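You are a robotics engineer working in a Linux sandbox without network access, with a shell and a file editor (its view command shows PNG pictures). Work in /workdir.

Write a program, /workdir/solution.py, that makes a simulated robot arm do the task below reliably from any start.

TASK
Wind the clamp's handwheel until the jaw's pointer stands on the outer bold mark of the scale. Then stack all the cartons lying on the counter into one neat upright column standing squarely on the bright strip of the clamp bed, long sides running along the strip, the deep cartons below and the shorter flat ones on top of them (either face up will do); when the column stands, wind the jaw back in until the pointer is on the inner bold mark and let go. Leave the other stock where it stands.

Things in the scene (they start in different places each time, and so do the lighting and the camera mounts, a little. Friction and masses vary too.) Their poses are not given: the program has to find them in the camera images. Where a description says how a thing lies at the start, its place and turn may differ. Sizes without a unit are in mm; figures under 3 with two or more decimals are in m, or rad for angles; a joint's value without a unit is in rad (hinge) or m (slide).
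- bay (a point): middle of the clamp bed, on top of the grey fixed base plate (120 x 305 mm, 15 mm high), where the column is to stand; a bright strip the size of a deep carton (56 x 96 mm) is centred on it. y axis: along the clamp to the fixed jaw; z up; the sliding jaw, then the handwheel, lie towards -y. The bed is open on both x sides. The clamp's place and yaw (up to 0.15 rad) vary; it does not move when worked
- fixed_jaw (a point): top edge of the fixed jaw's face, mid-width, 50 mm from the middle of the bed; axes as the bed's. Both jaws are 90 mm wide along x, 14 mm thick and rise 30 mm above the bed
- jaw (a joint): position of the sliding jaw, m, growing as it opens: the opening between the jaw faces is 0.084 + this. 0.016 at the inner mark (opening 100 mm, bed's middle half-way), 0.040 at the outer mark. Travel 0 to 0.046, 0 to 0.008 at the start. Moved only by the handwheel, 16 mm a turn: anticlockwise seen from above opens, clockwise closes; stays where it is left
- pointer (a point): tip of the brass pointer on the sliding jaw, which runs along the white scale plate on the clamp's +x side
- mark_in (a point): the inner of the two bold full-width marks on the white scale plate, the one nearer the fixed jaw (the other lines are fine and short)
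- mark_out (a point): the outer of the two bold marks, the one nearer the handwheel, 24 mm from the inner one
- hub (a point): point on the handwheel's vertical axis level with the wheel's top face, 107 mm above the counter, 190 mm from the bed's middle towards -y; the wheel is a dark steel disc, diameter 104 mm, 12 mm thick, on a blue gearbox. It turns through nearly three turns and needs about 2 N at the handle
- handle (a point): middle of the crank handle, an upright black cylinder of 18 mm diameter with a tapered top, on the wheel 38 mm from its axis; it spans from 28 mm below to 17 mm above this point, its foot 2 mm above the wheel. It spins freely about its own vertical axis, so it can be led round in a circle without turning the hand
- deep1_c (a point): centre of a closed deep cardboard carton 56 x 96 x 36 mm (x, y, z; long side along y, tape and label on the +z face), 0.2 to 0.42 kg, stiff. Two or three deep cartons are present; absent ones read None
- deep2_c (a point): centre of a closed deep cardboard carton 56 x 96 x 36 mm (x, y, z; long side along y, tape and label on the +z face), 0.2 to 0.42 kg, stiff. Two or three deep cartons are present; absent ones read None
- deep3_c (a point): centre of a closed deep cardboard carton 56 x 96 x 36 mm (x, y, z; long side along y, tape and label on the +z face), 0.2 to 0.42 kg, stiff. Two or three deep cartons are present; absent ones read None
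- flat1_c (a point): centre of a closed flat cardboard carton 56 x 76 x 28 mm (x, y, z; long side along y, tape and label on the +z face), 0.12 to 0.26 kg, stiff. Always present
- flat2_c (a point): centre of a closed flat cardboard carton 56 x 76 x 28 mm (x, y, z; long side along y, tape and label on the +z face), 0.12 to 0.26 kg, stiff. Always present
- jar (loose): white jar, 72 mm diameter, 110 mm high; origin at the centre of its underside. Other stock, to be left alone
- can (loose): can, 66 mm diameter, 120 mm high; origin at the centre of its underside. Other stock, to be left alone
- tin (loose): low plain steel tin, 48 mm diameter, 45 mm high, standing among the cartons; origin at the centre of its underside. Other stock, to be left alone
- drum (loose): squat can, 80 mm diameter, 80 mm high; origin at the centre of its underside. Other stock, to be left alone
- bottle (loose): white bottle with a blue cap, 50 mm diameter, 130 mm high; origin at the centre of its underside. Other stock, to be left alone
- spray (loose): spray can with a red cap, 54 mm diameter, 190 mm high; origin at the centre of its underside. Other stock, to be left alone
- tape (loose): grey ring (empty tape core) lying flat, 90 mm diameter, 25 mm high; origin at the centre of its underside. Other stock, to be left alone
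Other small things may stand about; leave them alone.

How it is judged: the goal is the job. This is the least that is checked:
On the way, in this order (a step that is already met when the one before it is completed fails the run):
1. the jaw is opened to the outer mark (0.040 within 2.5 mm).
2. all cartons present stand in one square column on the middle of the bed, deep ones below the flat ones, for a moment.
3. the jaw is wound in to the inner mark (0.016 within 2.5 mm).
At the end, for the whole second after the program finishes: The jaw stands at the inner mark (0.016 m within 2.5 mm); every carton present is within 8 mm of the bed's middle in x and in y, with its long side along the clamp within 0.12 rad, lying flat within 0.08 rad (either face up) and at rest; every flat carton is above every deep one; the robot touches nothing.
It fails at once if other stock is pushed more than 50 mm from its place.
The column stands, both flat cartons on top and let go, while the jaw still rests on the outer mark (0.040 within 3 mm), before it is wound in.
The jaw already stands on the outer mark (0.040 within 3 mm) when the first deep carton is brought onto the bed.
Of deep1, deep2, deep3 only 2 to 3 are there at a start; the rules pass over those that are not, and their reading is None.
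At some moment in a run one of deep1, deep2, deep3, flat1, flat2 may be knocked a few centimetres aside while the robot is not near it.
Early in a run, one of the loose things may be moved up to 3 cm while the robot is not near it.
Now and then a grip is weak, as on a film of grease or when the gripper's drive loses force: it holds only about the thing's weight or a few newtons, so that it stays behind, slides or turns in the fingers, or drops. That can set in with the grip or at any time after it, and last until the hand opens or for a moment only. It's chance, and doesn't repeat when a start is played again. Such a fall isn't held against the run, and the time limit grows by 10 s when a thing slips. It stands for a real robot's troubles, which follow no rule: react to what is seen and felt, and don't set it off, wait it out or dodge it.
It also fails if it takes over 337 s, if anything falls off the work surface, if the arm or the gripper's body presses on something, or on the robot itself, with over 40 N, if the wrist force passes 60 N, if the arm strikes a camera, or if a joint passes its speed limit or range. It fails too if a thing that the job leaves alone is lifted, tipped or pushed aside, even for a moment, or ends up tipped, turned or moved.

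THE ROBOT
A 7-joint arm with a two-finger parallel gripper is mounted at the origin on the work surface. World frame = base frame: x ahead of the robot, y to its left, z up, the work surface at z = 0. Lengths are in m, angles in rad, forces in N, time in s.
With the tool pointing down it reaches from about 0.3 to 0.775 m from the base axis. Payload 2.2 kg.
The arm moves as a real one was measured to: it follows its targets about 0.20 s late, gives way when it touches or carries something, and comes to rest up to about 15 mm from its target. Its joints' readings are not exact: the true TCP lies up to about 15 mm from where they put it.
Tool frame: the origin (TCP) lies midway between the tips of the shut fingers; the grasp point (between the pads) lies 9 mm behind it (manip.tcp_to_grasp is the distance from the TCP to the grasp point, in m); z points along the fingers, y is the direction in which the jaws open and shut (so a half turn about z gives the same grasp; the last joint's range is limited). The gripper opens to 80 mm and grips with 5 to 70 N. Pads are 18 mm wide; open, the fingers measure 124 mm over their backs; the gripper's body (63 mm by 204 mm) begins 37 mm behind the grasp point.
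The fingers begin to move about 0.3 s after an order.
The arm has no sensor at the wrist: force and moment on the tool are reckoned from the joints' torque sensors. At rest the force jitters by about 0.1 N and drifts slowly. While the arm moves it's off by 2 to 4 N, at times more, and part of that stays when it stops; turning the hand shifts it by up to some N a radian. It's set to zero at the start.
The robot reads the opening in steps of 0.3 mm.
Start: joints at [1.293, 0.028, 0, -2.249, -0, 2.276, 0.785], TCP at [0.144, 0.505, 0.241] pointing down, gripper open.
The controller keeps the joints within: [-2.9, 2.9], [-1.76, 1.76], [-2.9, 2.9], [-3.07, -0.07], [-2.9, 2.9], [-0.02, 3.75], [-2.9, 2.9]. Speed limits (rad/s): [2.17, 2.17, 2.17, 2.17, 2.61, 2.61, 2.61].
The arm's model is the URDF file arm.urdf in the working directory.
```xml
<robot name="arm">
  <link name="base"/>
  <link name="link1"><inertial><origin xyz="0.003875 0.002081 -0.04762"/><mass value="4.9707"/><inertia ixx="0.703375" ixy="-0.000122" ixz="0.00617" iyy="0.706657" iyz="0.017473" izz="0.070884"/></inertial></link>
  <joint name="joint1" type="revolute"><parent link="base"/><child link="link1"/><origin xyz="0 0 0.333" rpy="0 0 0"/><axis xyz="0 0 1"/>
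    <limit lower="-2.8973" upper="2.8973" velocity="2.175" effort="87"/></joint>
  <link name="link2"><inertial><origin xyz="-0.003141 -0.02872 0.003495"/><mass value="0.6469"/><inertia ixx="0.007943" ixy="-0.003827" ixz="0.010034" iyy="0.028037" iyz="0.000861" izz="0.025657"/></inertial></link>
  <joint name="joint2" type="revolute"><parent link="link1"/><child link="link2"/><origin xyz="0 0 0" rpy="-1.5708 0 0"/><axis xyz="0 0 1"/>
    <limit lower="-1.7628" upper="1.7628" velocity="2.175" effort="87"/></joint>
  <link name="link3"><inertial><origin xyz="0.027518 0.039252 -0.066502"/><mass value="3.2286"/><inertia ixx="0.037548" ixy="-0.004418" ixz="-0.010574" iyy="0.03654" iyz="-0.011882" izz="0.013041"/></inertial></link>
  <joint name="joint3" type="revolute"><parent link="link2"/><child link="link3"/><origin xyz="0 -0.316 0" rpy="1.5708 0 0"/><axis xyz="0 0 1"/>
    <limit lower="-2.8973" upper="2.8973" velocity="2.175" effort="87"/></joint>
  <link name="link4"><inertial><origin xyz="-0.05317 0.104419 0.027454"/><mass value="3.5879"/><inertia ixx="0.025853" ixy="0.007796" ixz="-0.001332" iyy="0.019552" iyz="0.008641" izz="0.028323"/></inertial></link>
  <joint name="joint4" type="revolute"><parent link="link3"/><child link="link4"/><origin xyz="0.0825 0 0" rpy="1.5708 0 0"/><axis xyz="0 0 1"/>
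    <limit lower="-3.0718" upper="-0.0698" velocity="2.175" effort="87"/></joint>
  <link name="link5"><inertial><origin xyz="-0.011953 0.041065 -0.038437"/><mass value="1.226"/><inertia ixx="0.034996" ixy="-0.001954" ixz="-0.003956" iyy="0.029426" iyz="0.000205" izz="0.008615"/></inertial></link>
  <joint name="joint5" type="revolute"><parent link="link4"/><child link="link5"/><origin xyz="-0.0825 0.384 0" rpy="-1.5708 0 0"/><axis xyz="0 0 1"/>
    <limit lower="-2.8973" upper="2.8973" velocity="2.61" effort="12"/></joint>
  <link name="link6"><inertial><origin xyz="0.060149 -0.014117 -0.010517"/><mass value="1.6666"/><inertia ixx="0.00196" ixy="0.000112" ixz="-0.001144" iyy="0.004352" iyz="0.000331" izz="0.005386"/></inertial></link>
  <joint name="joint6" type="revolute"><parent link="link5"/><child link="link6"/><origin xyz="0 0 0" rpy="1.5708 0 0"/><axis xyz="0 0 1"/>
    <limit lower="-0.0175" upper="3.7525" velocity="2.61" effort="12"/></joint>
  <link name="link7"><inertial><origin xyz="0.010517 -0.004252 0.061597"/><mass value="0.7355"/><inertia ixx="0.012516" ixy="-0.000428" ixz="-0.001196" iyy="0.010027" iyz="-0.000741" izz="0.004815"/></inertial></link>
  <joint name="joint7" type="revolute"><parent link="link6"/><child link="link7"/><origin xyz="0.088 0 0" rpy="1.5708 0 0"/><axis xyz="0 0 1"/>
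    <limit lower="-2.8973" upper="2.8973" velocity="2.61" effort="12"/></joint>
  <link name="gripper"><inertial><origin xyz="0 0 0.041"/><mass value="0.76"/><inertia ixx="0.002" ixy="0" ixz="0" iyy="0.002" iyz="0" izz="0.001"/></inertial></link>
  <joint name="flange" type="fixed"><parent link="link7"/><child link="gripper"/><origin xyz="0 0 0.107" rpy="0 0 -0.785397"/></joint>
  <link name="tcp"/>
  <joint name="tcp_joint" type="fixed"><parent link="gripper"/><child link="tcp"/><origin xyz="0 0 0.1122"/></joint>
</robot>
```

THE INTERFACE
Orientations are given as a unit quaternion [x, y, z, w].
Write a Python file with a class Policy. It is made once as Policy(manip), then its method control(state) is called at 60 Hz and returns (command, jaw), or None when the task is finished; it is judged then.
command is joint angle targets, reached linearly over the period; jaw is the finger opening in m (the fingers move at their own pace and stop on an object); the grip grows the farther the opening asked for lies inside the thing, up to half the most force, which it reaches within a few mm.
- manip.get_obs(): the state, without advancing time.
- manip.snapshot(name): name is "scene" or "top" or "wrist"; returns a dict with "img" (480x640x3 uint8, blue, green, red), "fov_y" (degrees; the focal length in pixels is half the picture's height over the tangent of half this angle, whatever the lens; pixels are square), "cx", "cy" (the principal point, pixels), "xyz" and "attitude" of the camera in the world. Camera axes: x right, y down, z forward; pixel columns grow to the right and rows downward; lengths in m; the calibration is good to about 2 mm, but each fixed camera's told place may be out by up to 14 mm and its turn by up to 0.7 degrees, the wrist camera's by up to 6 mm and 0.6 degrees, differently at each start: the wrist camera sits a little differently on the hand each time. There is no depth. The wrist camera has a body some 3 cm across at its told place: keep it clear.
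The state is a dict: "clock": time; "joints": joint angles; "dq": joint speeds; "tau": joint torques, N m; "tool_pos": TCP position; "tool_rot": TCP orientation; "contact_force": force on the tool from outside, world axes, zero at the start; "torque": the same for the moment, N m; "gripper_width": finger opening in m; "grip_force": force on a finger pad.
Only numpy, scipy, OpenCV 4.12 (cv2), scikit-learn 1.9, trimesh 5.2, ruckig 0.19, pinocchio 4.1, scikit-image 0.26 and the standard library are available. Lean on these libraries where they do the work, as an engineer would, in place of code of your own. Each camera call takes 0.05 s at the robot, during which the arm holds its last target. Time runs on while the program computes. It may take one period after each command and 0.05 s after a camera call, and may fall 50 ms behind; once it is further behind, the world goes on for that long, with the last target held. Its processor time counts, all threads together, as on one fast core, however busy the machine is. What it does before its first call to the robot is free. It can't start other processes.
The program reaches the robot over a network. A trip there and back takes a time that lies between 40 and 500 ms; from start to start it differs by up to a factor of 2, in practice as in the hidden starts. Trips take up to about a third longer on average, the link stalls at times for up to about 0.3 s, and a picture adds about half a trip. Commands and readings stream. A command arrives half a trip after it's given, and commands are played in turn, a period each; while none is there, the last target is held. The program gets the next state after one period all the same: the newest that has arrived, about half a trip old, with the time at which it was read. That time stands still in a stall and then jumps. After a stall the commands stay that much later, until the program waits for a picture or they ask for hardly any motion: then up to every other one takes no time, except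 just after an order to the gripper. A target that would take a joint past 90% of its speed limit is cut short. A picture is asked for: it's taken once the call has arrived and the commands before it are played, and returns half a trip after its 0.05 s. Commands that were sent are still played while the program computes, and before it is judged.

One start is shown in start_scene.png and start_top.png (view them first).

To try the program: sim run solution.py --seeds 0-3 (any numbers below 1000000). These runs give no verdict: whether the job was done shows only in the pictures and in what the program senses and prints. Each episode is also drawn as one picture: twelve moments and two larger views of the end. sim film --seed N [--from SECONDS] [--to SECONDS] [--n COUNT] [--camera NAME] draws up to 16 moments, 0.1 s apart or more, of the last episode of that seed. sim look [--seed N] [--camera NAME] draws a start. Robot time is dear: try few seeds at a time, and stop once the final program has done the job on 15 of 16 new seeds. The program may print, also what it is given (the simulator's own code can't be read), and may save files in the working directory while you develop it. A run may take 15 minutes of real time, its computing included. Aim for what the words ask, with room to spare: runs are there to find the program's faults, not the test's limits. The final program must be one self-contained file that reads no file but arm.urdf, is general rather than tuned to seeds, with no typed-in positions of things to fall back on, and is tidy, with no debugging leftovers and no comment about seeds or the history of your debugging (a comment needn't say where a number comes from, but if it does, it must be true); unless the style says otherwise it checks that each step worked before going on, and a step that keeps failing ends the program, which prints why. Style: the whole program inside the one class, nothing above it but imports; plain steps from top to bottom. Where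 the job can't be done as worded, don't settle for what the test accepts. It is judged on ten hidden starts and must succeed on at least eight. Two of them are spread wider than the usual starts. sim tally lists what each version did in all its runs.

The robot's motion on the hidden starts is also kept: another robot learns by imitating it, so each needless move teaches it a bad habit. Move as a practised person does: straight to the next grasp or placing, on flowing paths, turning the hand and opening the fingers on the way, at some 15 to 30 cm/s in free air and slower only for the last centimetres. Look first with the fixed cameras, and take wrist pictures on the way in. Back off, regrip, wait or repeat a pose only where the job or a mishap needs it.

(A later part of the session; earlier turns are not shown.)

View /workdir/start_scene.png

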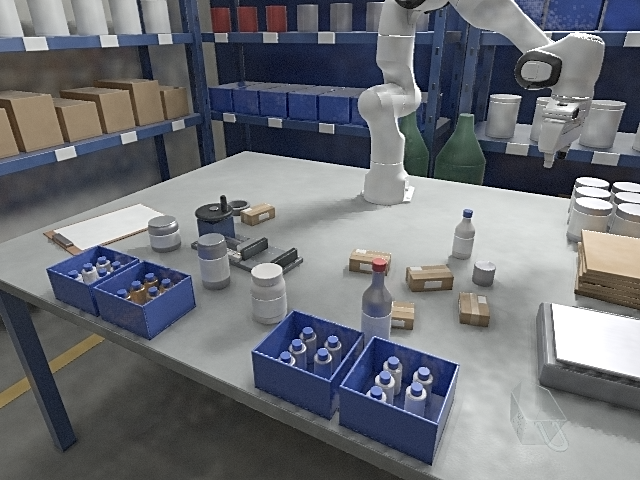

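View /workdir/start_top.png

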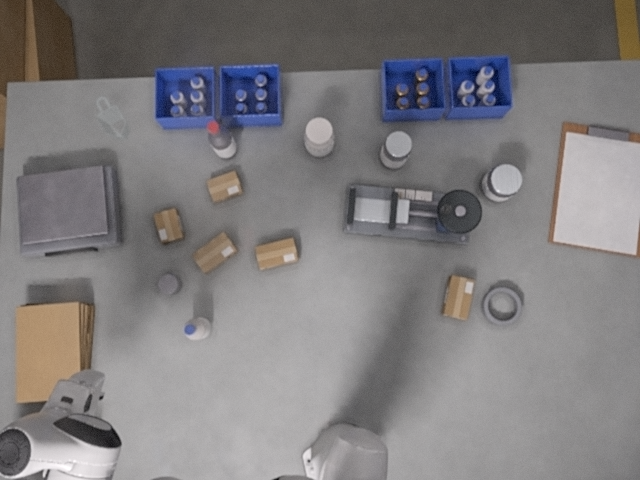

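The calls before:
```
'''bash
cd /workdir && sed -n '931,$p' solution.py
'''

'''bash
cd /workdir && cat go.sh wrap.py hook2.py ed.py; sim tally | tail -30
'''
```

```text
    def read_pointer(self, picture):
        """Read the jaw's position from the brass pointer. Returns whether it was seen."""
        jaws = np.arange(-0.005, 0.051, 0.0002)
        x, y = np.meshgrid(np.linspace(0.038, 0.048, 12), self.POINTER_Y - jaws)
        points = np.dstack([x, y, np.full_like(x, 0.030)])
        pixels = self.project(picture, self.camera(picture).actInv(self.clamp_frame()), points)
        brass = self.sample(picture.card, pixels).mean(1)
        brass = np.maximum(brass - np.median(brass), 0)
        smoothed = convolve1d(brass, np.ones(11) / 11)
        peak = smoothed - np.maximum(np.roll(smoothed, 20), np.roll(smoothed, -20))
        if peak.max() < 0.15:
            return False
        close = np.abs(jaws - jaws[peak.argmax()]) < 0.003
        self.jaw = np.average(jaws[close], weights=brass[close])
        return True

    def see_handle(self, picture):
        """Find the angle at which the handle's flat tip best follows the picture's edges."""
        view = self.camera(picture).actInv(self.clamp_frame())
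        light = cv2.GaussianBlur(picture.light, (0, 0), 1.2)
        gradient = np.dstack([cv2.Sobel(light, -1, 1, 0), cv2.Sobel(light, -1, 0, 1)])
        out = self.circle(np.zeros(3), 1, 32)
        angles, radii = np.array(list(product(np.arange(0, 2 * np.pi, 0.015),
                                              self.CRANK + np.arange(-2, 3) * 0.0006))).T
        tips = np.c_[radii * np.cos(angles), self.HUB_Y + radii * np.sin(angles), 0 * radii + 0.153]
        rims = self.project(picture, view, tips[:, None] + 0.0053 * out)
        normals = rims - rims.mean(1, keepdims=True)
        normals /= np.linalg.norm(normals, axis=2, keepdims=True)
        slope = self.sample(gradient, rims)
        across, total = (slope * normals).sum(2) ** 2, (slope ** 2).sum(2)
        match = np.mean((2 * across - total) / (total + 0.2), axis=1)
        # The screw ties the handle to the jaw: at whole turns it points along the clamp's x axis.
        agreement = np.exp(10 * (np.cos(angles - 2 * np.pi * self.jaw / self.LEAD) - 1))
        self.handle_angle = angles[(match + 0.25 * agreement).argmax()]

    def see_carton(self, picture, carton):
        """Measure a loose carton, which may have moved or fallen. Returns whether it's found."""
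        others = [c for c in self.loose + self.column if c is not carton and not c.lost]
        before, top, carton.top = carton.frame.translation.copy(), carton.top, None
        if self.column and self.on_clamp(carton) and self.see_on_column(picture, carton):
            return True
        if not carton.lost:
            on_counter = self.on_counter(carton)
            frame, support = self.fit_box(picture, carton.frame, carton.size,
                                          self.LYING if on_counter else self.FREE, others, 0.024,
                                          learn_above=0.85 if on_counter else None)
            if support > 0.75:
                # A small difference is the top camera's error, which is learnt from it.
                if top and np.linalg.norm(frame.translation - before) < 0.012:
                    self.fit_box(top, frame, carton.size, 2 * self.FIXED, [], 0.012, 0.75)
                carton.frame = frame
                return True
        fits = [self.fit_blob(picture, blob, carton.size, others, True)
                for blob in self.cardboard_blobs(picture, others)]
        frame, support = max(fits, key=lambda fit: fit[1], default=(None, 0))
        if support > 0.7:
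            carton.frame = frame
        return support > 0.7

    def see_on_column(self, picture, carton):
        """Measure a carton that lies askew on the column, perhaps along with some below it."""
        boxes = [(c.frame, c.size) for c in self.column] + [(self.seat(carton), carton.size)]
        others = [c for c in self.loose if c is not carton]
        cardboard, counted = self.column_pixels(picture, boxes, others)

        def pushed(x, frame):
            return frame * self.frame_of([x[0], x[1], 0, 0, 0, 20 * x[2]])

        def misfit(x, level):
            moved = boxes[:level] + [(pushed(x, frame), size) for frame, size in boxes[level:]]
            return np.count_nonzero((self.silhouette(picture, moved) ^ cardboard) & counted)

        options = dict(initial_simplex=0.012 * np.eye(4, 3) - 0.003, xatol=0.0005, fatol=100)
        best = min((minimize(misfit, np.zeros(3), (level,), "Nelder-Mead", options=options)
                    for level in range(len(boxes))), key=lambda result: result.fun)
        frame, support = self.fit_box(picture, pushed(best.x, boxes[-1][0]), carton.size,
                                      self.LYING, self.column, 0.003)
        area = np.count_nonzero(self.silhouette(picture, boxes[-1:]))
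        if best.fun > 0.2 * area or support < 0.65:
            return False
        carton.frame = frame
        return True

    def see_held(self, picture, carton):
        """Measure how the carton sits in the fingers. Returns whether it was found there."""
        hand = self.hand_in(picture, self.calibration)
        others = [c for c in self.loose + self.column if c is not carton]
        expected, most = carton.held, 0.55
        for lean, slide in product((0, 0.15, -0.15, 0.35, -0.35, 0.6, -0.6), (0, 0.008)):
            swing = self.frame_of([0, 0, 0.009, 0, lean, 0]) * self.shift(0, 0, -0.009 - slide)
            frame, support = self.fit_box(picture, hand * swing * expected, carton.size, self.HELD,
                                          others, (0.006, 0.001, 0.004))
            if support > most:
                carton.frame, carton.held, most = frame, hand.actInv(frame), support + 0.1
            if support > 0.8:
                break
        return carton.held is not expected

    def column_stands(self, picture, column, in_hand=None):
        """Whether the cardboard in a picture has the column's silhouette, within a few mm."""
        slack = np.array([0.008, 0.008, 0.004]) * (1 if picture.name == "wrist" else 1.5)
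        boxes = [(c.frame, c.size) for c in column]
        others = [c for c in self.loose if c is not in_hand]
        cardboard, counted = self.column_pixels(picture, boxes, others)
        if in_hand:
            counted &= ~self.silhouette(picture, [(in_hand.frame, np.add(in_hand.size, 0.003))])
        wrong = cardboard & ~self.silhouette(picture, [(f, size + slack) for f, size in boxes])
        if picture.name == "wrist":
            # Cardboard must show all over it, except along the tape, which may glare.
            inner = self.silhouette(picture, [(f, size - slack) for f, size in boxes])
            tape = self.silhouette(picture, [(f, (s[0], 0.028, s[2])) for f, s in boxes])
            wrong |= inner & ~tape & ~cardboard
        distance = self.camera(picture).actInv(boxes[-1][0]).translation[2]
        area = np.count_nonzero(wrong & counted) * (distance / picture.focal) ** 2
        return area < (25e-6 if picture.name == "wrist" else 150e-6)

    def column_pixels(self, picture, boxes, others):
        """Masks of the cardboard, labels included, and of what counts around the column."""
        cardboard = picture.card > 0.5
        cardboard[-1] |= self.silhouette(picture, boxes)[-1]
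        clamp = self.clamp_frame()
        hidden = [(clamp * frame, np.add(size, 0.008)) for frame, size in self.clamp_boxes()[:2]]
        hidden = self.silhouette(picture, hidden) & ~cardboard
        foreign = [(c.frame, np.add(c.size, 0.02)) for c in others if not c.lost]
        foreign.append((clamp * self.shift(0.04, self.POINTER_Y - self.jaw, 0.03), [0.03] * 3))
        if picture.name == "wrist":
            hand = self.hand_in(picture, self.calibration)
            foreign += [(hand * self.shift(*box[:3]), 2 * box[3:] + 0.005)
                        for box in self.hand_boxes(picture.width)[3:]]
        around = self.silhouette(picture, [(f, np.add(s, (0.06, 0.06, 0))) for f, s in boxes])
        return binary_fill_holes(cardboard), around & ~hidden & ~self.silhouette(picture, foreign)

    # ------------------------------------------------------------------ fitting to pictures

    def picture(self, name):
        """Take a picture, and make maps of its brightness and of the colours that matter."""
        shot = self.manip.snapshot(name)
        state = self.manip.get_obs()
        told = pin.XYZQUATToSE3(np.r_[shot["xyz"], shot["attitude"]])
        if name == "wrist" and self.mount is None:
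            self.mount = self.hand_frame(state["joints"], np.zeros(22)).actInv(told)
        blue, green, red = cv2.split(cv2.GaussianBlur(shot["img"].astype(np.float32), (3, 3), 0.6))
        warmth = (red - blue) / (red + blue + 20)
        warmth -= np.clip(np.percentile(warmth[::8, ::8], 35), -0.03, 0.02)
        picture = SimpleNamespace(
            name=name, told=told, joints=np.array(state["joints"]), width=state["gripper_width"],
            focal=240 / np.tan(np.radians(shot["fov_y"]) / 2),
            centre=np.array([shot["cx"], shot["cy"]]),
            light=0.5 * cv2.sqrt(blue + green + red), card=np.clip(warmth / 0.17, 0, 1.4))
        if name == "top":
            picture.blue = np.clip(-warmth / 0.16, 0, 1)
            picture.red = np.clip((red - green - np.abs(green - blue)) / (red + 20) / 0.1 - 1, 0, 1)
        return picture

    def fit(self, picture, image, outline, place, spread, search=(0, 0, 0), learn_above=None):
        """Fit an outline to the edges of an image.

        place(calibration) is the outline's expected frame; it may move from there by about
        spread, after a coarse search along its axes. Returns the fitted frame and its support,
        the share of the outline that lies on edges. If the support is over learn_above, the
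        calibration is refined too.
        """
        def view(x):
            return self.camera(picture, x[:22]).actInv(place(x[:22]) * pin.exp6(x[22:]))

        prior = np.r_[self.calibration, np.zeros(6)]
        outline = outline[self.in_view(picture, self.moved(view(prior), outline[:, :3]))]
        if len(outline) < 20:
            return place(self.calibration), 0.0
        points, start = outline[:, :3], view(prior)

        # Coarse search, in steps of a few pixels.
        pixel = np.median(self.moved(start, points)[:, 2]) / picture.focal
        steps = pixel * (np.array([4, 4, 12]) if picture.name == "wrist" else np.full(3, 1.5))
        shifts = np.array(list(product(*[np.linspace(-r, r, 2 * int(np.ceil(r / s)) + 1)
                                         for r, s in zip(search, steps)])))
        few = outline[::len(outline) // 70 + 1]
        scores = self.contrast(image, self.project(picture, start, few[:, :3] + shifts[:, None]),
                               self.edge_pixels(picture, start, few)[1])
        current = start * self.shift(*shifts[scores.argmax()])

        # Gauss-Newton on the distances to the edges, looking ever less far for them.
        free = np.arange(0 if learn_above else 22, 28)
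        information = np.diag(np.r_[np.zeros(22), spread ** -2.0])
        information[:22, :22] = self.information
        information = information[np.ix_(free, free)]
        x = prior.copy()
        for reach in (12, 6, 3) if picture.name == "wrist" else (4, 3, 2):
            pixels, normals = self.edge_pixels(picture, current, outline)
            edges, found = self.find_edges(image, pixels, normals, reach)
            pixels = self.project(picture, view(x), points)
            gap = ((edges - pixels) * normals).sum(1)
            slope = np.array([((self.project(picture, view(x + dx), points) - pixels)
                               * normals).sum(1) for dx in 1e-5 * np.eye(28)[free]]).T / 1e-5
            weight = found / 2.0
            for scale in (reach, reach / 2, reach / 4, reach / 4):
                total = information + slope.T @ (weight[:, None] * slope)
                step = np.linalg.solve(total, slope.T @ (weight * gap)
                                       - information @ (x - prior)[free])
                miss = gap - slope @ step
                weight = found / 2.0 / (1 + (miss / scale) ** 2) ** 2
            x[free] += step
            current = view(x)
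        support = np.mean(found & (np.abs(miss) < (2.0 if picture.name == "wrist" else 1.4)))
        if learn_above and support > learn_above:
            self.recalibrate(x[:22], np.linalg.inv(np.linalg.inv(total)[:22, :22]))
        return place(x[:22]) * pin.exp6(x[22:]), support

    def recalibrate(self, calibration, information):
        """Adopt a new calibration, and carry over to it all that was known under the old one."""
        top = self.first_top
        old_view, old_clamp = self.camera(top).inverse(), self.clamp_frame()
        self.calibration, self.information = calibration, information

        def carried(point):
            return self.on_plane(top, self.project(top, old_view, point), point[2])

        for thing in self.stock:
            thing.xy = carried(np.r_[thing.xy, thing.kind[3]])[:2]
        for carton in self.loose:
            carton.frame = pin.SE3(carton.frame.rotation, carried(carton.frame.translation))
        for carton in self.column:
            carton.frame = self.clamp_frame() * old_clamp.actInv(carton.frame)
        change = self.pose_of(self.hand_frame(self.q), self.pose[5]) - self.trim - self.pose
        self.pose = self.pose + change
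        self.recent = deque((pose + change for pose in self.recent), self.recent.maxlen)

    def fit_box(self, picture, frame, size, spread, others, search, learn_above=None):
        """Fit a carton's silhouette, leaving out where it overlaps the other cartons."""
        camera = self.camera(picture)
        eye = frame.actInv(camera).translation
        pixel = np.linalg.norm(eye) / picture.focal
        # Its colour bleeds out by about half a pixel, and its edges are a little rounded.
        growth = 1.2 * pixel - 0.0008
        outline = self.box_outline(eye, np.add(size, growth), min(0.002, 4 * pixel))
        if picture.name == "wrist" and 0 < abs(eye[1]) - size[1] / 2 < 0.25 * np.linalg.norm(eye):
            # A long side seen at a glancing angle shows no cardboard next to its white label.
            outline = outline[(outline[:, 1] * eye[1] < 0) | (abs(outline[:, 0]) > 0.28 * size[0])]
        for other in others:
            outline = outline[~self.in_line(camera.translation, self.moved(frame, outline[:, :3]),
                                            other.frame, np.add(other.size, 0.006), np.inf)]
        for jaw, jaw_size in self.clamp_boxes()[:2]:
            outline = outline[~self.in_line(camera.translation, self.moved(frame, outline[:, :3]),
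                                            self.clamp_frame() * jaw, np.add(jaw_size, 0.004), 1)]
        search = (search, search, 0) if np.isscalar(search) else search
        frame, support = self.fit(picture, picture.card, outline, lambda _: frame, spread, search,
                                  learn_above)
< truncated lines 248-296 >
... 2].min()
            x, y, _ = np.abs(self.clamp_frame().actInv(frame.translation))
            ceiling = max(0.05, self.column_top() * (y < 0.06)) if x < 0.06 and y < 0.15 else 0.01
            merit = support + 0.1 * resting
            if -0.01 < lowest < ceiling + 0.005 and merit > most + 0.03:
                best, most = (frame, support), merit
            if most > 0.97:
                break
        return best

    def cardboard_blobs(self, picture, known):
        """Outlines of carton-sized cardboard patches within reach, the known cartons aside."""
        explained = self.silhouette(picture, [(c.frame, np.add(c.size, 0.008)) for c in known])
        mask = ((picture.card > 0.5) & ~explained).astype(np.uint8)
        blobs = []
        for contour in cv2.findContours(mask, cv2.RETR_EXTERNAL, cv2.CHAIN_APPROX_SIMPLE)[0]:
            hull = cv2.convexHull(contour)
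            if cv2.contourArea(contour) > max(120, 0.5 * cv2.contourArea(hull)):
                ground = self.on_plane(picture, hull[:, 0], 0.02)[:, :2]
                area = cv2.contourArea(ground.astype(np.float32))
                if (0.0012 < area < (0.012 if picture.name == "top" else 0.06)
                        and 0.22 < np.linalg.norm(ground.mean(0)) < 0.83):
                    blobs.append(hull[:, 0].astype(float))
        return blobs

    def silhouette(self, picture, boxes):
        """The mask of what some boxes, each a (frame, size), cover in a picture."""
        mask, camera = np.zeros(picture.card.shape, np.uint8), self.camera(picture)
        for frame, size in boxes:
            view, corners = camera.actInv(frame), self.CORNERS * size
            if self.moved(view, corners)[:, 2].min() > 0.01:
                pixels = np.round(self.project(picture, view, corners)).astype(np.int32)
                cv2.fillConvexPoly(mask, cv2.convexHull(pixels), 1)
        return mask.view(bool)

    def find_edges(self, image, pixels, normals, reach):
        """The steepest nearby rise in the image along each normal, and whether there is one."""
        offsets = np.arange(-reach - 1.5, reach + 1.6, 0.5)
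        profile = self.sample(image, pixels[:, None] + offsets[:, None] * normals[:, None])
        rise, offsets = profile[:, 4:] - profile[:, :-4], offsets[2:-2]
        best = 1 + (rise * np.exp(-0.5 * (offsets / reach) ** 2))[:, 1:-1].argmax(1)
        left, peak, right = (rise[np.arange(len(rise)), best + i] for i in (-1, 0, 1))
        fine = np.clip(0.25 * (right - left) / np.maximum(2 * peak - left - right, 1e-6), -0.5, 0.5)
        return pixels + (offsets[best] + fine)[:, None] * normals, peak > 0.17

    def contrast(self, image, pixels, normals):
        """How clearly the image rises across an outline, from -1 to 1."""
        pixels = pixels.reshape(-1, *normals.shape)
        rise = self.sample(image, pixels + 3 * normals) - self.sample(image, pixels - 3 * normals)
        return np.clip(rise, -1, 1).mean(1)

    def edge_pixels(self, picture, view, outline):
        """An outline's pixels, and its normals in the picture, which point to the bright side."""
        points = outline[:, :3]
        pixels = self.project(picture, view, points)
        along = self.project(picture, view, points + 1e-4 * outline[:, 3:6]) - pixels
        bright = self.project(picture, view, points + 1e-3 * outline[:, 6:]) - pixels
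        normals = along[:, ::-1] * [1, -1] / (np.linalg.norm(along, axis=1)[:, None] + 1e-12)
        return pixels, np.where((normals * bright).sum(1)[:, None] < 0, -normals, normals)

    def in_view(self, picture, points):
        """Which of the points, given in the camera's frame, show and aren't behind a finger."""
        pixels = self.project(picture, pin.SE3.Identity(), points)
        shown = (points[:, 2] > 0.02) & np.all((pixels > 5) & (pixels < [635, 475]), axis=1)
        if picture.name == "wrist" and self.fingers_seen:
            hand = self.camera(picture).actInv(self.hand_in(picture, self.calibration))
            for box in self.hand_boxes(picture.width)[3:]:
                shown &= ~self.in_line(np.zeros(3), points, hand * self.shift(*box[:3]),
                                       2 * box[3:] + 0.001, np.inf)
        return shown

    def in_line(self, eye, points, frame, size, depth):
        """Which sight lines from the eye meet a box within depth times their point's distance."""
        origin = frame.actInv(eye)
        rays = self.moved(frame.inverse(), points) - origin + 1e-12
        low, high = (-np.divide(size, 2) - origin) / rays, (np.divide(size, 2) - origin) / rays
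        enter, leave = np.minimum(low, high).max(1), np.maximum(low, high).min(1)
        return (enter < leave) & (leave > 0) & (enter < depth)

    def project(self, picture, view, points):
        seen = self.moved(view, points)
        return seen[..., :2] / seen[..., 2:] * picture.focal + picture.centre

    def on_plane(self, picture, pixels, height):
        camera = self.camera(picture)
        rays = np.insert((pixels - picture.centre) / picture.focal, 2, 1, axis=-1)
        rays = rays @ camera.rotation.T
        return camera.translation + rays * (height - camera.translation[2]) / rays[..., 2:]

    @staticmethod
    def sample(image, pixels):
        return cv2.remap(image, pixels.astype(np.float32), None, cv2.INTER_LINEAR,
                         borderMode=cv2.BORDER_REPLICATE)

    # ------------------------------------------------------------------ shapes

    def clamp_boxes(self):
        """Fixed jaw, sliding jaw, its block, scale and base plate: (frame on the clamp, size)."""
        return [(self.shift(0, 0.057, 0.030), (0.090, 0.014, 0.030)),
                (self.shift(0, -0.041 - self.jaw, 0.030), (0.090, 0.014, 0.030)),
                (self.shift(0, -0.062 - self.jaw, 0.027), (0.056, 0.028, 0.024)),
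                (self.shift(0.046, -0.092, 0.0207), (0.022, 0.090, 0.0115)),
                (self.shift(0, -0.0805, 0.0075), (0.120, 0.305, 0.015))]

    def clamp_outline(self, picture, cartons=()):
        """The clamp's clear edges as a camera sees them, less what the cartons hide."""
        clamp = self.clamp_frame()
        eye = clamp.actInv(self.camera(picture)).translation
        parts = [self.outline([(x, 0.046, self.BED), (x, -0.03, self.BED)], (0, 0, self.BED))
                 for x in (-0.0278, 0.0278)]
        scale = [(0.057, -0.05), (0.057, -0.137), (0.035, -0.137), (0.035, -0.05)]
        parts.append(self.outline([(x, y, 0.0265) for x, y in scale], (0.046, -0.09, 0.0265)))
        for mark, side in product((self.INNER_MARK, self.OUTER_MARK), (-1, 1)):
            y = self.POINTER_Y - mark + side * 0.001
            if abs(mark - self.jaw) > 0.006 and picture.name == "wrist":
                parts.append(self.outline([(0.037, y, 0.0265), (0.055, y, 0.0265)],
                                          (0.046, y + side * 0.05, 0.0265), 0.002))
        frame, size = self.clamp_boxes()[0]
        size = np.subtract(size, 0.0012)  # its edges are rounded
        jaw = self.box_outline(frame.actInv(eye), size, 0.003)
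        if abs(eye[1] - frame.translation[1]) < 0.5 * eye[2]:
            jaw = jaw[jaw[:, 2] > 0.014]  # seen from steeply above, its sides mirror the plate
        parts.append(np.c_[jaw[:, :3] + frame.translation, jaw[:, 3:6], -jaw[:, 6:]])
        outline = np.vstack(parts)
        solids = [(frame, np.add(size, 0.006)) for frame, size in self.clamp_boxes()[1:3]]
        solids += [(frame, np.subtract(size, 0.002)),
                   (self.shift(0, self.HUB_Y, 0.101), (0.098, 0.098, 0.012))]
        for frame, size in solids:
            outline = outline[~self.in_line(eye, outline[:, :3], frame, size, 1)]

        # The dark wheel and its bright cap; the wheel's lower rim shows on the near side.
        out = self.circle(np.zeros(3), 1, 60)
        along, hub = np.cross([0, 0, 1], out), np.array([0, self.HUB_Y, 0.107])
        rim = hub + 0.0515 * out
        rim[:, 2] -= np.where(((eye - rim) * out).sum(1) > 0, 0.0085, 0.0045)
        cap = np.c_[hub + 0.012 * out + [0, 0, 0.003], along, -out]
        outline = np.vstack([outline, np.c_[rim, along, out], cap[::2]])
        for carton in cartons:
            outline = outline[~self.in_line(eye, outline[:, :3], clamp.actInv(carton.frame),
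                                            np.add(carton.size, 0.006), np.inf)]
        return outline

    def box_outline(self, eye, size, step):
        """The silhouette of a bright box at the origin, as seen from the eye."""
        half, parts = np.divide(size, 2), []
        for axis, first, second in product(range(3), (-1, 1), (-1, 1)):
            b, c = (axis + 1) % 3, (axis + 2) % 3
            if (first * eye[b] > half[b]) != (second * eye[c] > half[c]):
                ends = np.roll([[-1, first, second], [1, first, second]], axis, axis=1) * half
                sight = ends.mean(0) - eye
                foreshortening = np.hypot(sight[b], sight[c]) / np.linalg.norm(sight)
                parts.append(self.outline(ends, (0, 0, 0), step / max(foreshortening, 0.1)))
        return np.vstack(parts) if parts else np.zeros((0, 9))

    @staticmethod
    def outline(corners, bright, step=0.004):
        """Rows of (point, direction, way to the bright side) along a line through the corners."""
        corners, rows = np.asarray(corners, float), []
        for a, b in zip(corners, corners[1:]):
            length = np.linalg.norm(b - a)
            count = int(length / step) + 1
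            points = a + np.outer((np.arange(count) + 0.5) / count, b - a)
            rows.append(np.hstack([points, np.tile((b - a) / length, (count, 1)), bright - points]))
        return np.vstack(rows)

    @staticmethod
    def circle(centre, radius, count):
        angles = np.arange(count) * 2 * np.pi / count
        return centre + radius * np.c_[np.cos(angles), np.sin(angles), np.zeros(count)]

    # ------------------------------------------------------------------ frames

    def hand_frame(self, joints, calibration=None):
        calibration = self.calibration if calibration is None else calibration
        pin.framesForwardKinematics(self.model, self.data, joints + calibration[self.JOINTS])
        return self.data.oMf[self.tcp] * self.FLIP

    def hand_in(self, picture, calibration):
        """The hand's frame at the moment a wrist picture was taken."""
        as_read = self.hand_frame(picture.joints, np.zeros(22))
        return (self.hand_frame(picture.joints, calibration)
                * as_read.actInv(picture.told) * self.mount.inverse())

    def camera(self, picture, calibration=None):
        calibration = self.calibration if calibration is None else calibration
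        if picture.name == "top":
            return picture.told * pin.exp6(calibration[self.TOP])
        return self.hand_in(picture, calibration) * self.mount * pin.exp6(calibration[self.WRIST])

    def clamp_frame(self, calibration=None):
        x, y, yaw = (self.calibration if calibration is None else calibration)[self.CLAMP]
        return self.frame_of([x, y, 0, 0, 0, yaw])

    def handle_point(self, angle):
        """Where the TCP is when it holds the handle at that angle."""
        return self.clamp_frame().act(np.array([
            self.CRANK * np.cos(angle), self.HUB_Y + self.CRANK * np.sin(angle),
            self.HANDLE_Z - self.manip.tcp_to_grasp - 0.003]))

    def seat(self, carton, rise=0.0, back=0.0):
        """A carton's frame on top of the column, raised and drawn back from the fixed jaw."""
        height = self.column_top() + carton.size[2] / 2 + rise
        return self.clamp_frame() * self.shift(0, -back, height) * self.turn(np.pi / 2)

    def column_top(self):
        return self.BED + sum(carton.size[2] for carton in self.column)

    def column_view(self):
        """The pose from which the wrist camera sees all of a carton on top of the column."""
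        x, y, yaw = self.calibration[self.CLAMP]
        yaw += np.copysign(np.pi / 2, self.pose[5] + 0.8)
        return np.array([x, y, self.column_top() + 0.11, 0, 0, yaw])

    def on_edge(self, carton, roll):
        """The move that rolls a seated carton up onto a long edge, from which it falls back.

        On cardboard that edge stays put; on the smooth bed it slides, and the centre stays put.
        """
        edge = self.shift(0, -np.sign(roll) * carton.size[1] / 2, -carton.size[2] / 2)
        rolled = edge * self.frame_of([0, 0, 0, roll, 0, 0]) * edge.inverse()
        return rolled if self.column else self.shift(0, -0.8 * rolled.translation[1], 0) * rolled

    def clamp_distance(self, carton):
        return np.linalg.norm(carton.frame.translation[:2] - self.calibration[self.CLAMP][:2])

    @staticmethod
    def on_counter(carton):
        return abs(carton.frame.translation[2] - carton.size[2] / 2) < 0.005

    def on_column(self, carton):
        return self.clamp_distance(carton) < 0.035

    def on_clamp(self, carton):
        x, y, _ = self.clamp_frame().actInv(carton.frame.translation)
        return abs(x) < 0.07 and -0.15 < y < 0.085

    @staticmethod
    def lies_flat(carton):
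        return np.abs(carton.frame.rotation[2]).argmax() == 2

    @staticmethod
    def upright(carton):
        """A carton's frame and size with z up and y across its narrower side, however it lies."""
        up = np.abs(carton.frame.rotation[2]).argmax()
        order = [axis for axis in range(3) if axis != up] + [up]
        x, _, z = carton.frame.rotation.T[order]
        z = z * np.sign(z[2])
        return (pin.SE3(np.c_[x, np.cross(z, x), z], carton.frame.translation),
                np.take(carton.size, order))

    @staticmethod
    def facing(frame, like):
        """Of a box's four equivalent frames, the one turned most like another."""
        turns = [frame.rotation * signs
                 for signs in ((1, 1, 1), (1, -1, -1), (-1, 1, -1), (-1, -1, 1))]
        return pin.SE3(max(turns, key=lambda turn: np.sum(turn * like.rotation)), frame.translation)

    @staticmethod
    def mid_yaw(spot):
        """The hand's yaw at a place when the last joint is in the middle of its range."""
        return np.arctan2(spot[1], spot[0]) + np.pi / 4

    @staticmethod
    def pose_of(frame, near_yaw):
        roll, pitch, yaw = pin.rpy.matrixToRpy(frame.rotation)
        yaw = near_yaw + (yaw - near_yaw + np.pi) % (2 * np.pi) - np.pi
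        return np.r_[frame.translation, roll, pitch, yaw]

    @staticmethod
    def frame_of(pose):
        pose = np.asarray(pose, float)
        return pin.SE3(pin.rpy.rpyToMatrix(*pose[3:]), pose[:3].copy())

    @staticmethod
    def raised(pose, height):
        return pose + np.array([0, 0, height, 0, 0, 0])

    def shift(self, x, y, z):
        return self.frame_of([x, y, z, 0, 0, 0])

    def turn(self, yaw):
        return self.frame_of([0, 0, 0, 0, 0, yaw])

    @staticmethod
    def moved(frame, points):
        return points @ frame.rotation.T + frame.translation
```

```text
#!/bin/bash
cat solution.py wrap.py $2 > dev.py
sim run dev.py --seeds $1 > o.txt; cat o.txt >> all.txt
python - <<'P'
import re,os
for blk in re.split(r'(?m)^(?=seed \d+:)',open('o.txt').read()):
    m=re.search(r'seed (\d+):.*?(data/r_\d+.pkl)',blk,re.S)
    if m and os.path.exists(m[2]): os.rename(m[2],f'data/r{m[1]}.pkl')
P
cat o.txt


import pickle, time, os
Base = Policy
class Policy(Base):
    HOOK = None
    def __init__(s, m):
        s.log=[]; s.pics=[]; s.real=m
        class M:
            tcp_to_grasp=m.tcp_to_grasp
            def get_obs(_): return m.get_obs()
            def snapshot(_,n):
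                d=dict(m.snapshot(n)); d['st']=m.get_obs(); d['name']=n; d['fits']=[]
                d['mem']=pickle.dumps({**{k:getattr(s,k,None) for k in 'calibration information stock bulky stuck jaw handle_angle mount fingers_seen pose q trim'.split()},**{k:[SimpleNamespace(**{**vars(c),'top':None}) for c in getattr(s,k)] for k in ('loose','column')}})
                s.pics.append(d); return d
        super().__init__(M())
    def say(s,*a): print('%5.1f'%s.state['clock'],*a)
    def control(s, st):
        try: r=super().control(st)
        except Exception:
            import traceback; print(traceback.format_exc()); r=None
        if r is None:
            f='data/r_%d.pkl'%int(s.pics[0]['xyz'][0]*1e6); print(f,(s.calibration[:13]*1e3).round(1).tolist()); pickle.dump((s.log,s.pics),open(f,'wb'))
        else: s.log.append(np.r_[st['clock'],s.pose,s.pose_of(s.hand_frame(st['joints']),s.pose[5]),s.trim,st['contact_force'],st['gripper_width'],st['grip_force'],r[0],st['joints'],s.q])
        return r
    def fit(s,pic,im,ol,*a,**k):
        r=super().fit(pic,im,ol,*a,**k); s.sup=round(float(r[1]),2); s.fr=r[0]
        s.pics[-1]['fits'].append((s.project(pic,s.camera(pic).actInv(r[0]),ol[:,:3]),s.sup)); return r
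    def mm(s,f): return (s.pose_of(f,0)*1e3).round(1).tolist()
    def see_clamp(s,pic,*a,**k):
        v=s.camera(pic).actInv(s.clamp_frame()); r=super().see_clamp(pic,*a,**k); s.say('clamp#%d'%(len(s.pics)-1),s.sup,s.mm(v.actInv(s.camera(pic).actInv(s.clamp_frame())))[:3]); return r
    def read_pointer(s,pic):
        b=s.jaw; r=super().read_pointer(pic); s.say('pointer',r,'%.2f -> %.2f'%(b*1e3,s.jaw*1e3)); return r
    def see_handle(s,pic):
        r=super().see_handle(pic); s.say('handle %.2f phase %.2f'%(s.handle_angle,(s.handle_angle-s.jaw/.016*2*np.pi+np.pi)%(2*np.pi)-np.pi)); return r
    def see_carton(s,pic,c):
        b=c.frame.translation.copy(); r=super().see_carton(pic,c); s.say('carton#%d'%(len(s.pics)-1),c.number,r,s.sup,((c.frame.translation-b)*1e3).round(1),'z %.4f'%c.frame.translation[2],c.frame.rotation[2].round(2)); return r
    def see_held(s,pic,c):
        h=c.held; r=super().see_held(pic,c); s.say('held#%d'%(len(s.pics)-1),[f[1] for f in s.pics[-1]['fits']],r and s.mm(h.actInv(c.held))); return r
    def column_stands(s,pic,col,h=None):
        r=super().column_stands(pic,col,h); e=''
        if h is None and pic.name=='wrist': f,u=s.fit_box(pic,col[-1].frame,col[-1].size,s.LYING,col[:-1],.004); e=(s.sup,s.mm(col[-1].frame.actInv(f)))
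        if e or not r: s.say('COLUMN#%d'%(len(s.pics)-1),len(col),r,e)
        return r
    def slide(s,c,pl):
        s.say('slide',c.number,pl.pick.round(3),pl.slide[:3].round(3),'room %.4f'%pl.room,pl.press); yield from super().slide(c,pl)
    def place(s,c,pl):
        s.say('plan',c.number,pl.pick.round(3),'shift %.3f room %.4f'%(np.linalg.norm((pl.pick[:3]-c.frame.translation)[:2]),pl.room),pl.roll,pl.place is not None and '%.1f'%pl.place[5]); return (yield from super().place(c,pl))


Logged = Policy
class Policy(Logged):
    """dev only: lets go of things at bad moments"""
    CASES={362:[('side',1),('near',2,.13)],351:[('end',0),('side',3)],344:[('near',2,.06)],361:[('crank',),('near',0,.075)]}
    todo=None; force_open=0; fake_w=0; carrying=False
    def control(s,st):
        if s.todo is None and s.pics: s.todo=list(s.CASES[int(s.pics[0]['xyz'][0]*1e3)])
        k=s.todo[0] if s.todo else ('',)
        if k[0]=='near' and s.carrying and len(s.column)==k[1] and np.linalg.norm(s.pose[:2]-s.calibration[19:21])<k[2]+.03 or k[0]=='crank' and st['clock']>8.5:
            s.say('SABOTAGE',s.todo.pop(0)); s.force_open=1
        if s.force_open and st['grip_force']<.1: st=dict(st,gripper_width=0.); s.force_open=0; s.fake_w=1
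        r=super().control(st)
        return (r[0],.062) if r and s.force_open else r
    def lower_onto_column(s,c,pl):
        k=s.todo[0] if s.todo else ('',)
        if k[0] in ('side','end') and len(s.column)==k[1]:
            s.say('SABOTAGE',s.todo.pop(0)); xy=s.free_spot(c); b=np.arctan2(xy[1],xy[0])
            if k[0]=='side':
                yield from s.travel(np.r_[xy,.16,0,0,b+1.57],carton=c); yield from s.move([(np.r_[xy,.16,-1.0,0,b+1.57],.2),(np.r_[xy,.072,-1.0,0,b+1.57],.1)])
            else:
                yield from s.travel(np.r_[xy,.16,0,0,b+3.14],carton=c); yield from s.move([(np.r_[xy,.16,0,-1.3,b+3.14],.2),(np.r_[xy,.055,0,-1.3,b+3.14],.1)])
            s.load=0; yield from s.release(.08,c); yield from s.rise(.12); yield from s.move([(s.pose*[1,1,1,0,0,1],.2)])
            s.state=dict(s.state,gripper_width=0.); return False
        s.carrying=True; r=yield from super().lower_onto_column(c,pl); s.carrying=False; return r
def rep(*pairs,f='solution.py'):
    s=open(f).read()
    for a,b in zip(pairs[::2],pairs[1::2]):
        assert s.count(a)==1,(s.count(a),a); s=s.replace(a,b)
    open(f,'w').write(s)
def cut(a,b,new,f='solution.py'):
    s=open(f).read(); assert s.count(a)==1,a; i=s.index(a); j=s.index(b,i+1); open(f,'w').write(s[:i]+new+s[j:])
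version 1, probe0.py: 3 runs, on seeds 0-2; peak wrist force 0 N, highest fall 0 mm, largest shift of a thing to be left alone 0 mm
version 2, probe1.py: 1 runs, on seeds 0; peak wrist force 2 N, highest fall 0 mm, largest shift of a thing to be left alone 0 mm
version 3, probe0.py: 12 runs, on seeds 3-14; peak wrist force 0 N, highest fall 0 mm, largest shift of a thing to be left alone 0 mm
version 4, dev.py: 1 runs, on seeds 0; peak wrist force 24 N, highest fall 0 mm, largest shift of a thing to be left alone 0 mm
version 5, dev.py: 3 runs, on seeds 2,8,11; peak wrist force 11 N, highest fall 3 mm, largest shift of a thing to be left alone 0 mm
version 6, dev.py: 4 runs, on seeds 20-23; peak wrist force 11 N, highest fall 48 mm, largest shift of a thing to be left alone 8 mm
version 7, dev.py: 4 runs, on seeds 0-1,11,22; peak wrist force 18 N, highest fall 29 mm, largest shift of a thing to be left alone 0 mm
version 8, dev.py: 4 runs, on seeds 2,8,20,23; peak wrist force 60 N, highest fall 27 mm, largest shift of a thing to be left alone 33 mm
The program as it stands hasn't run.
```

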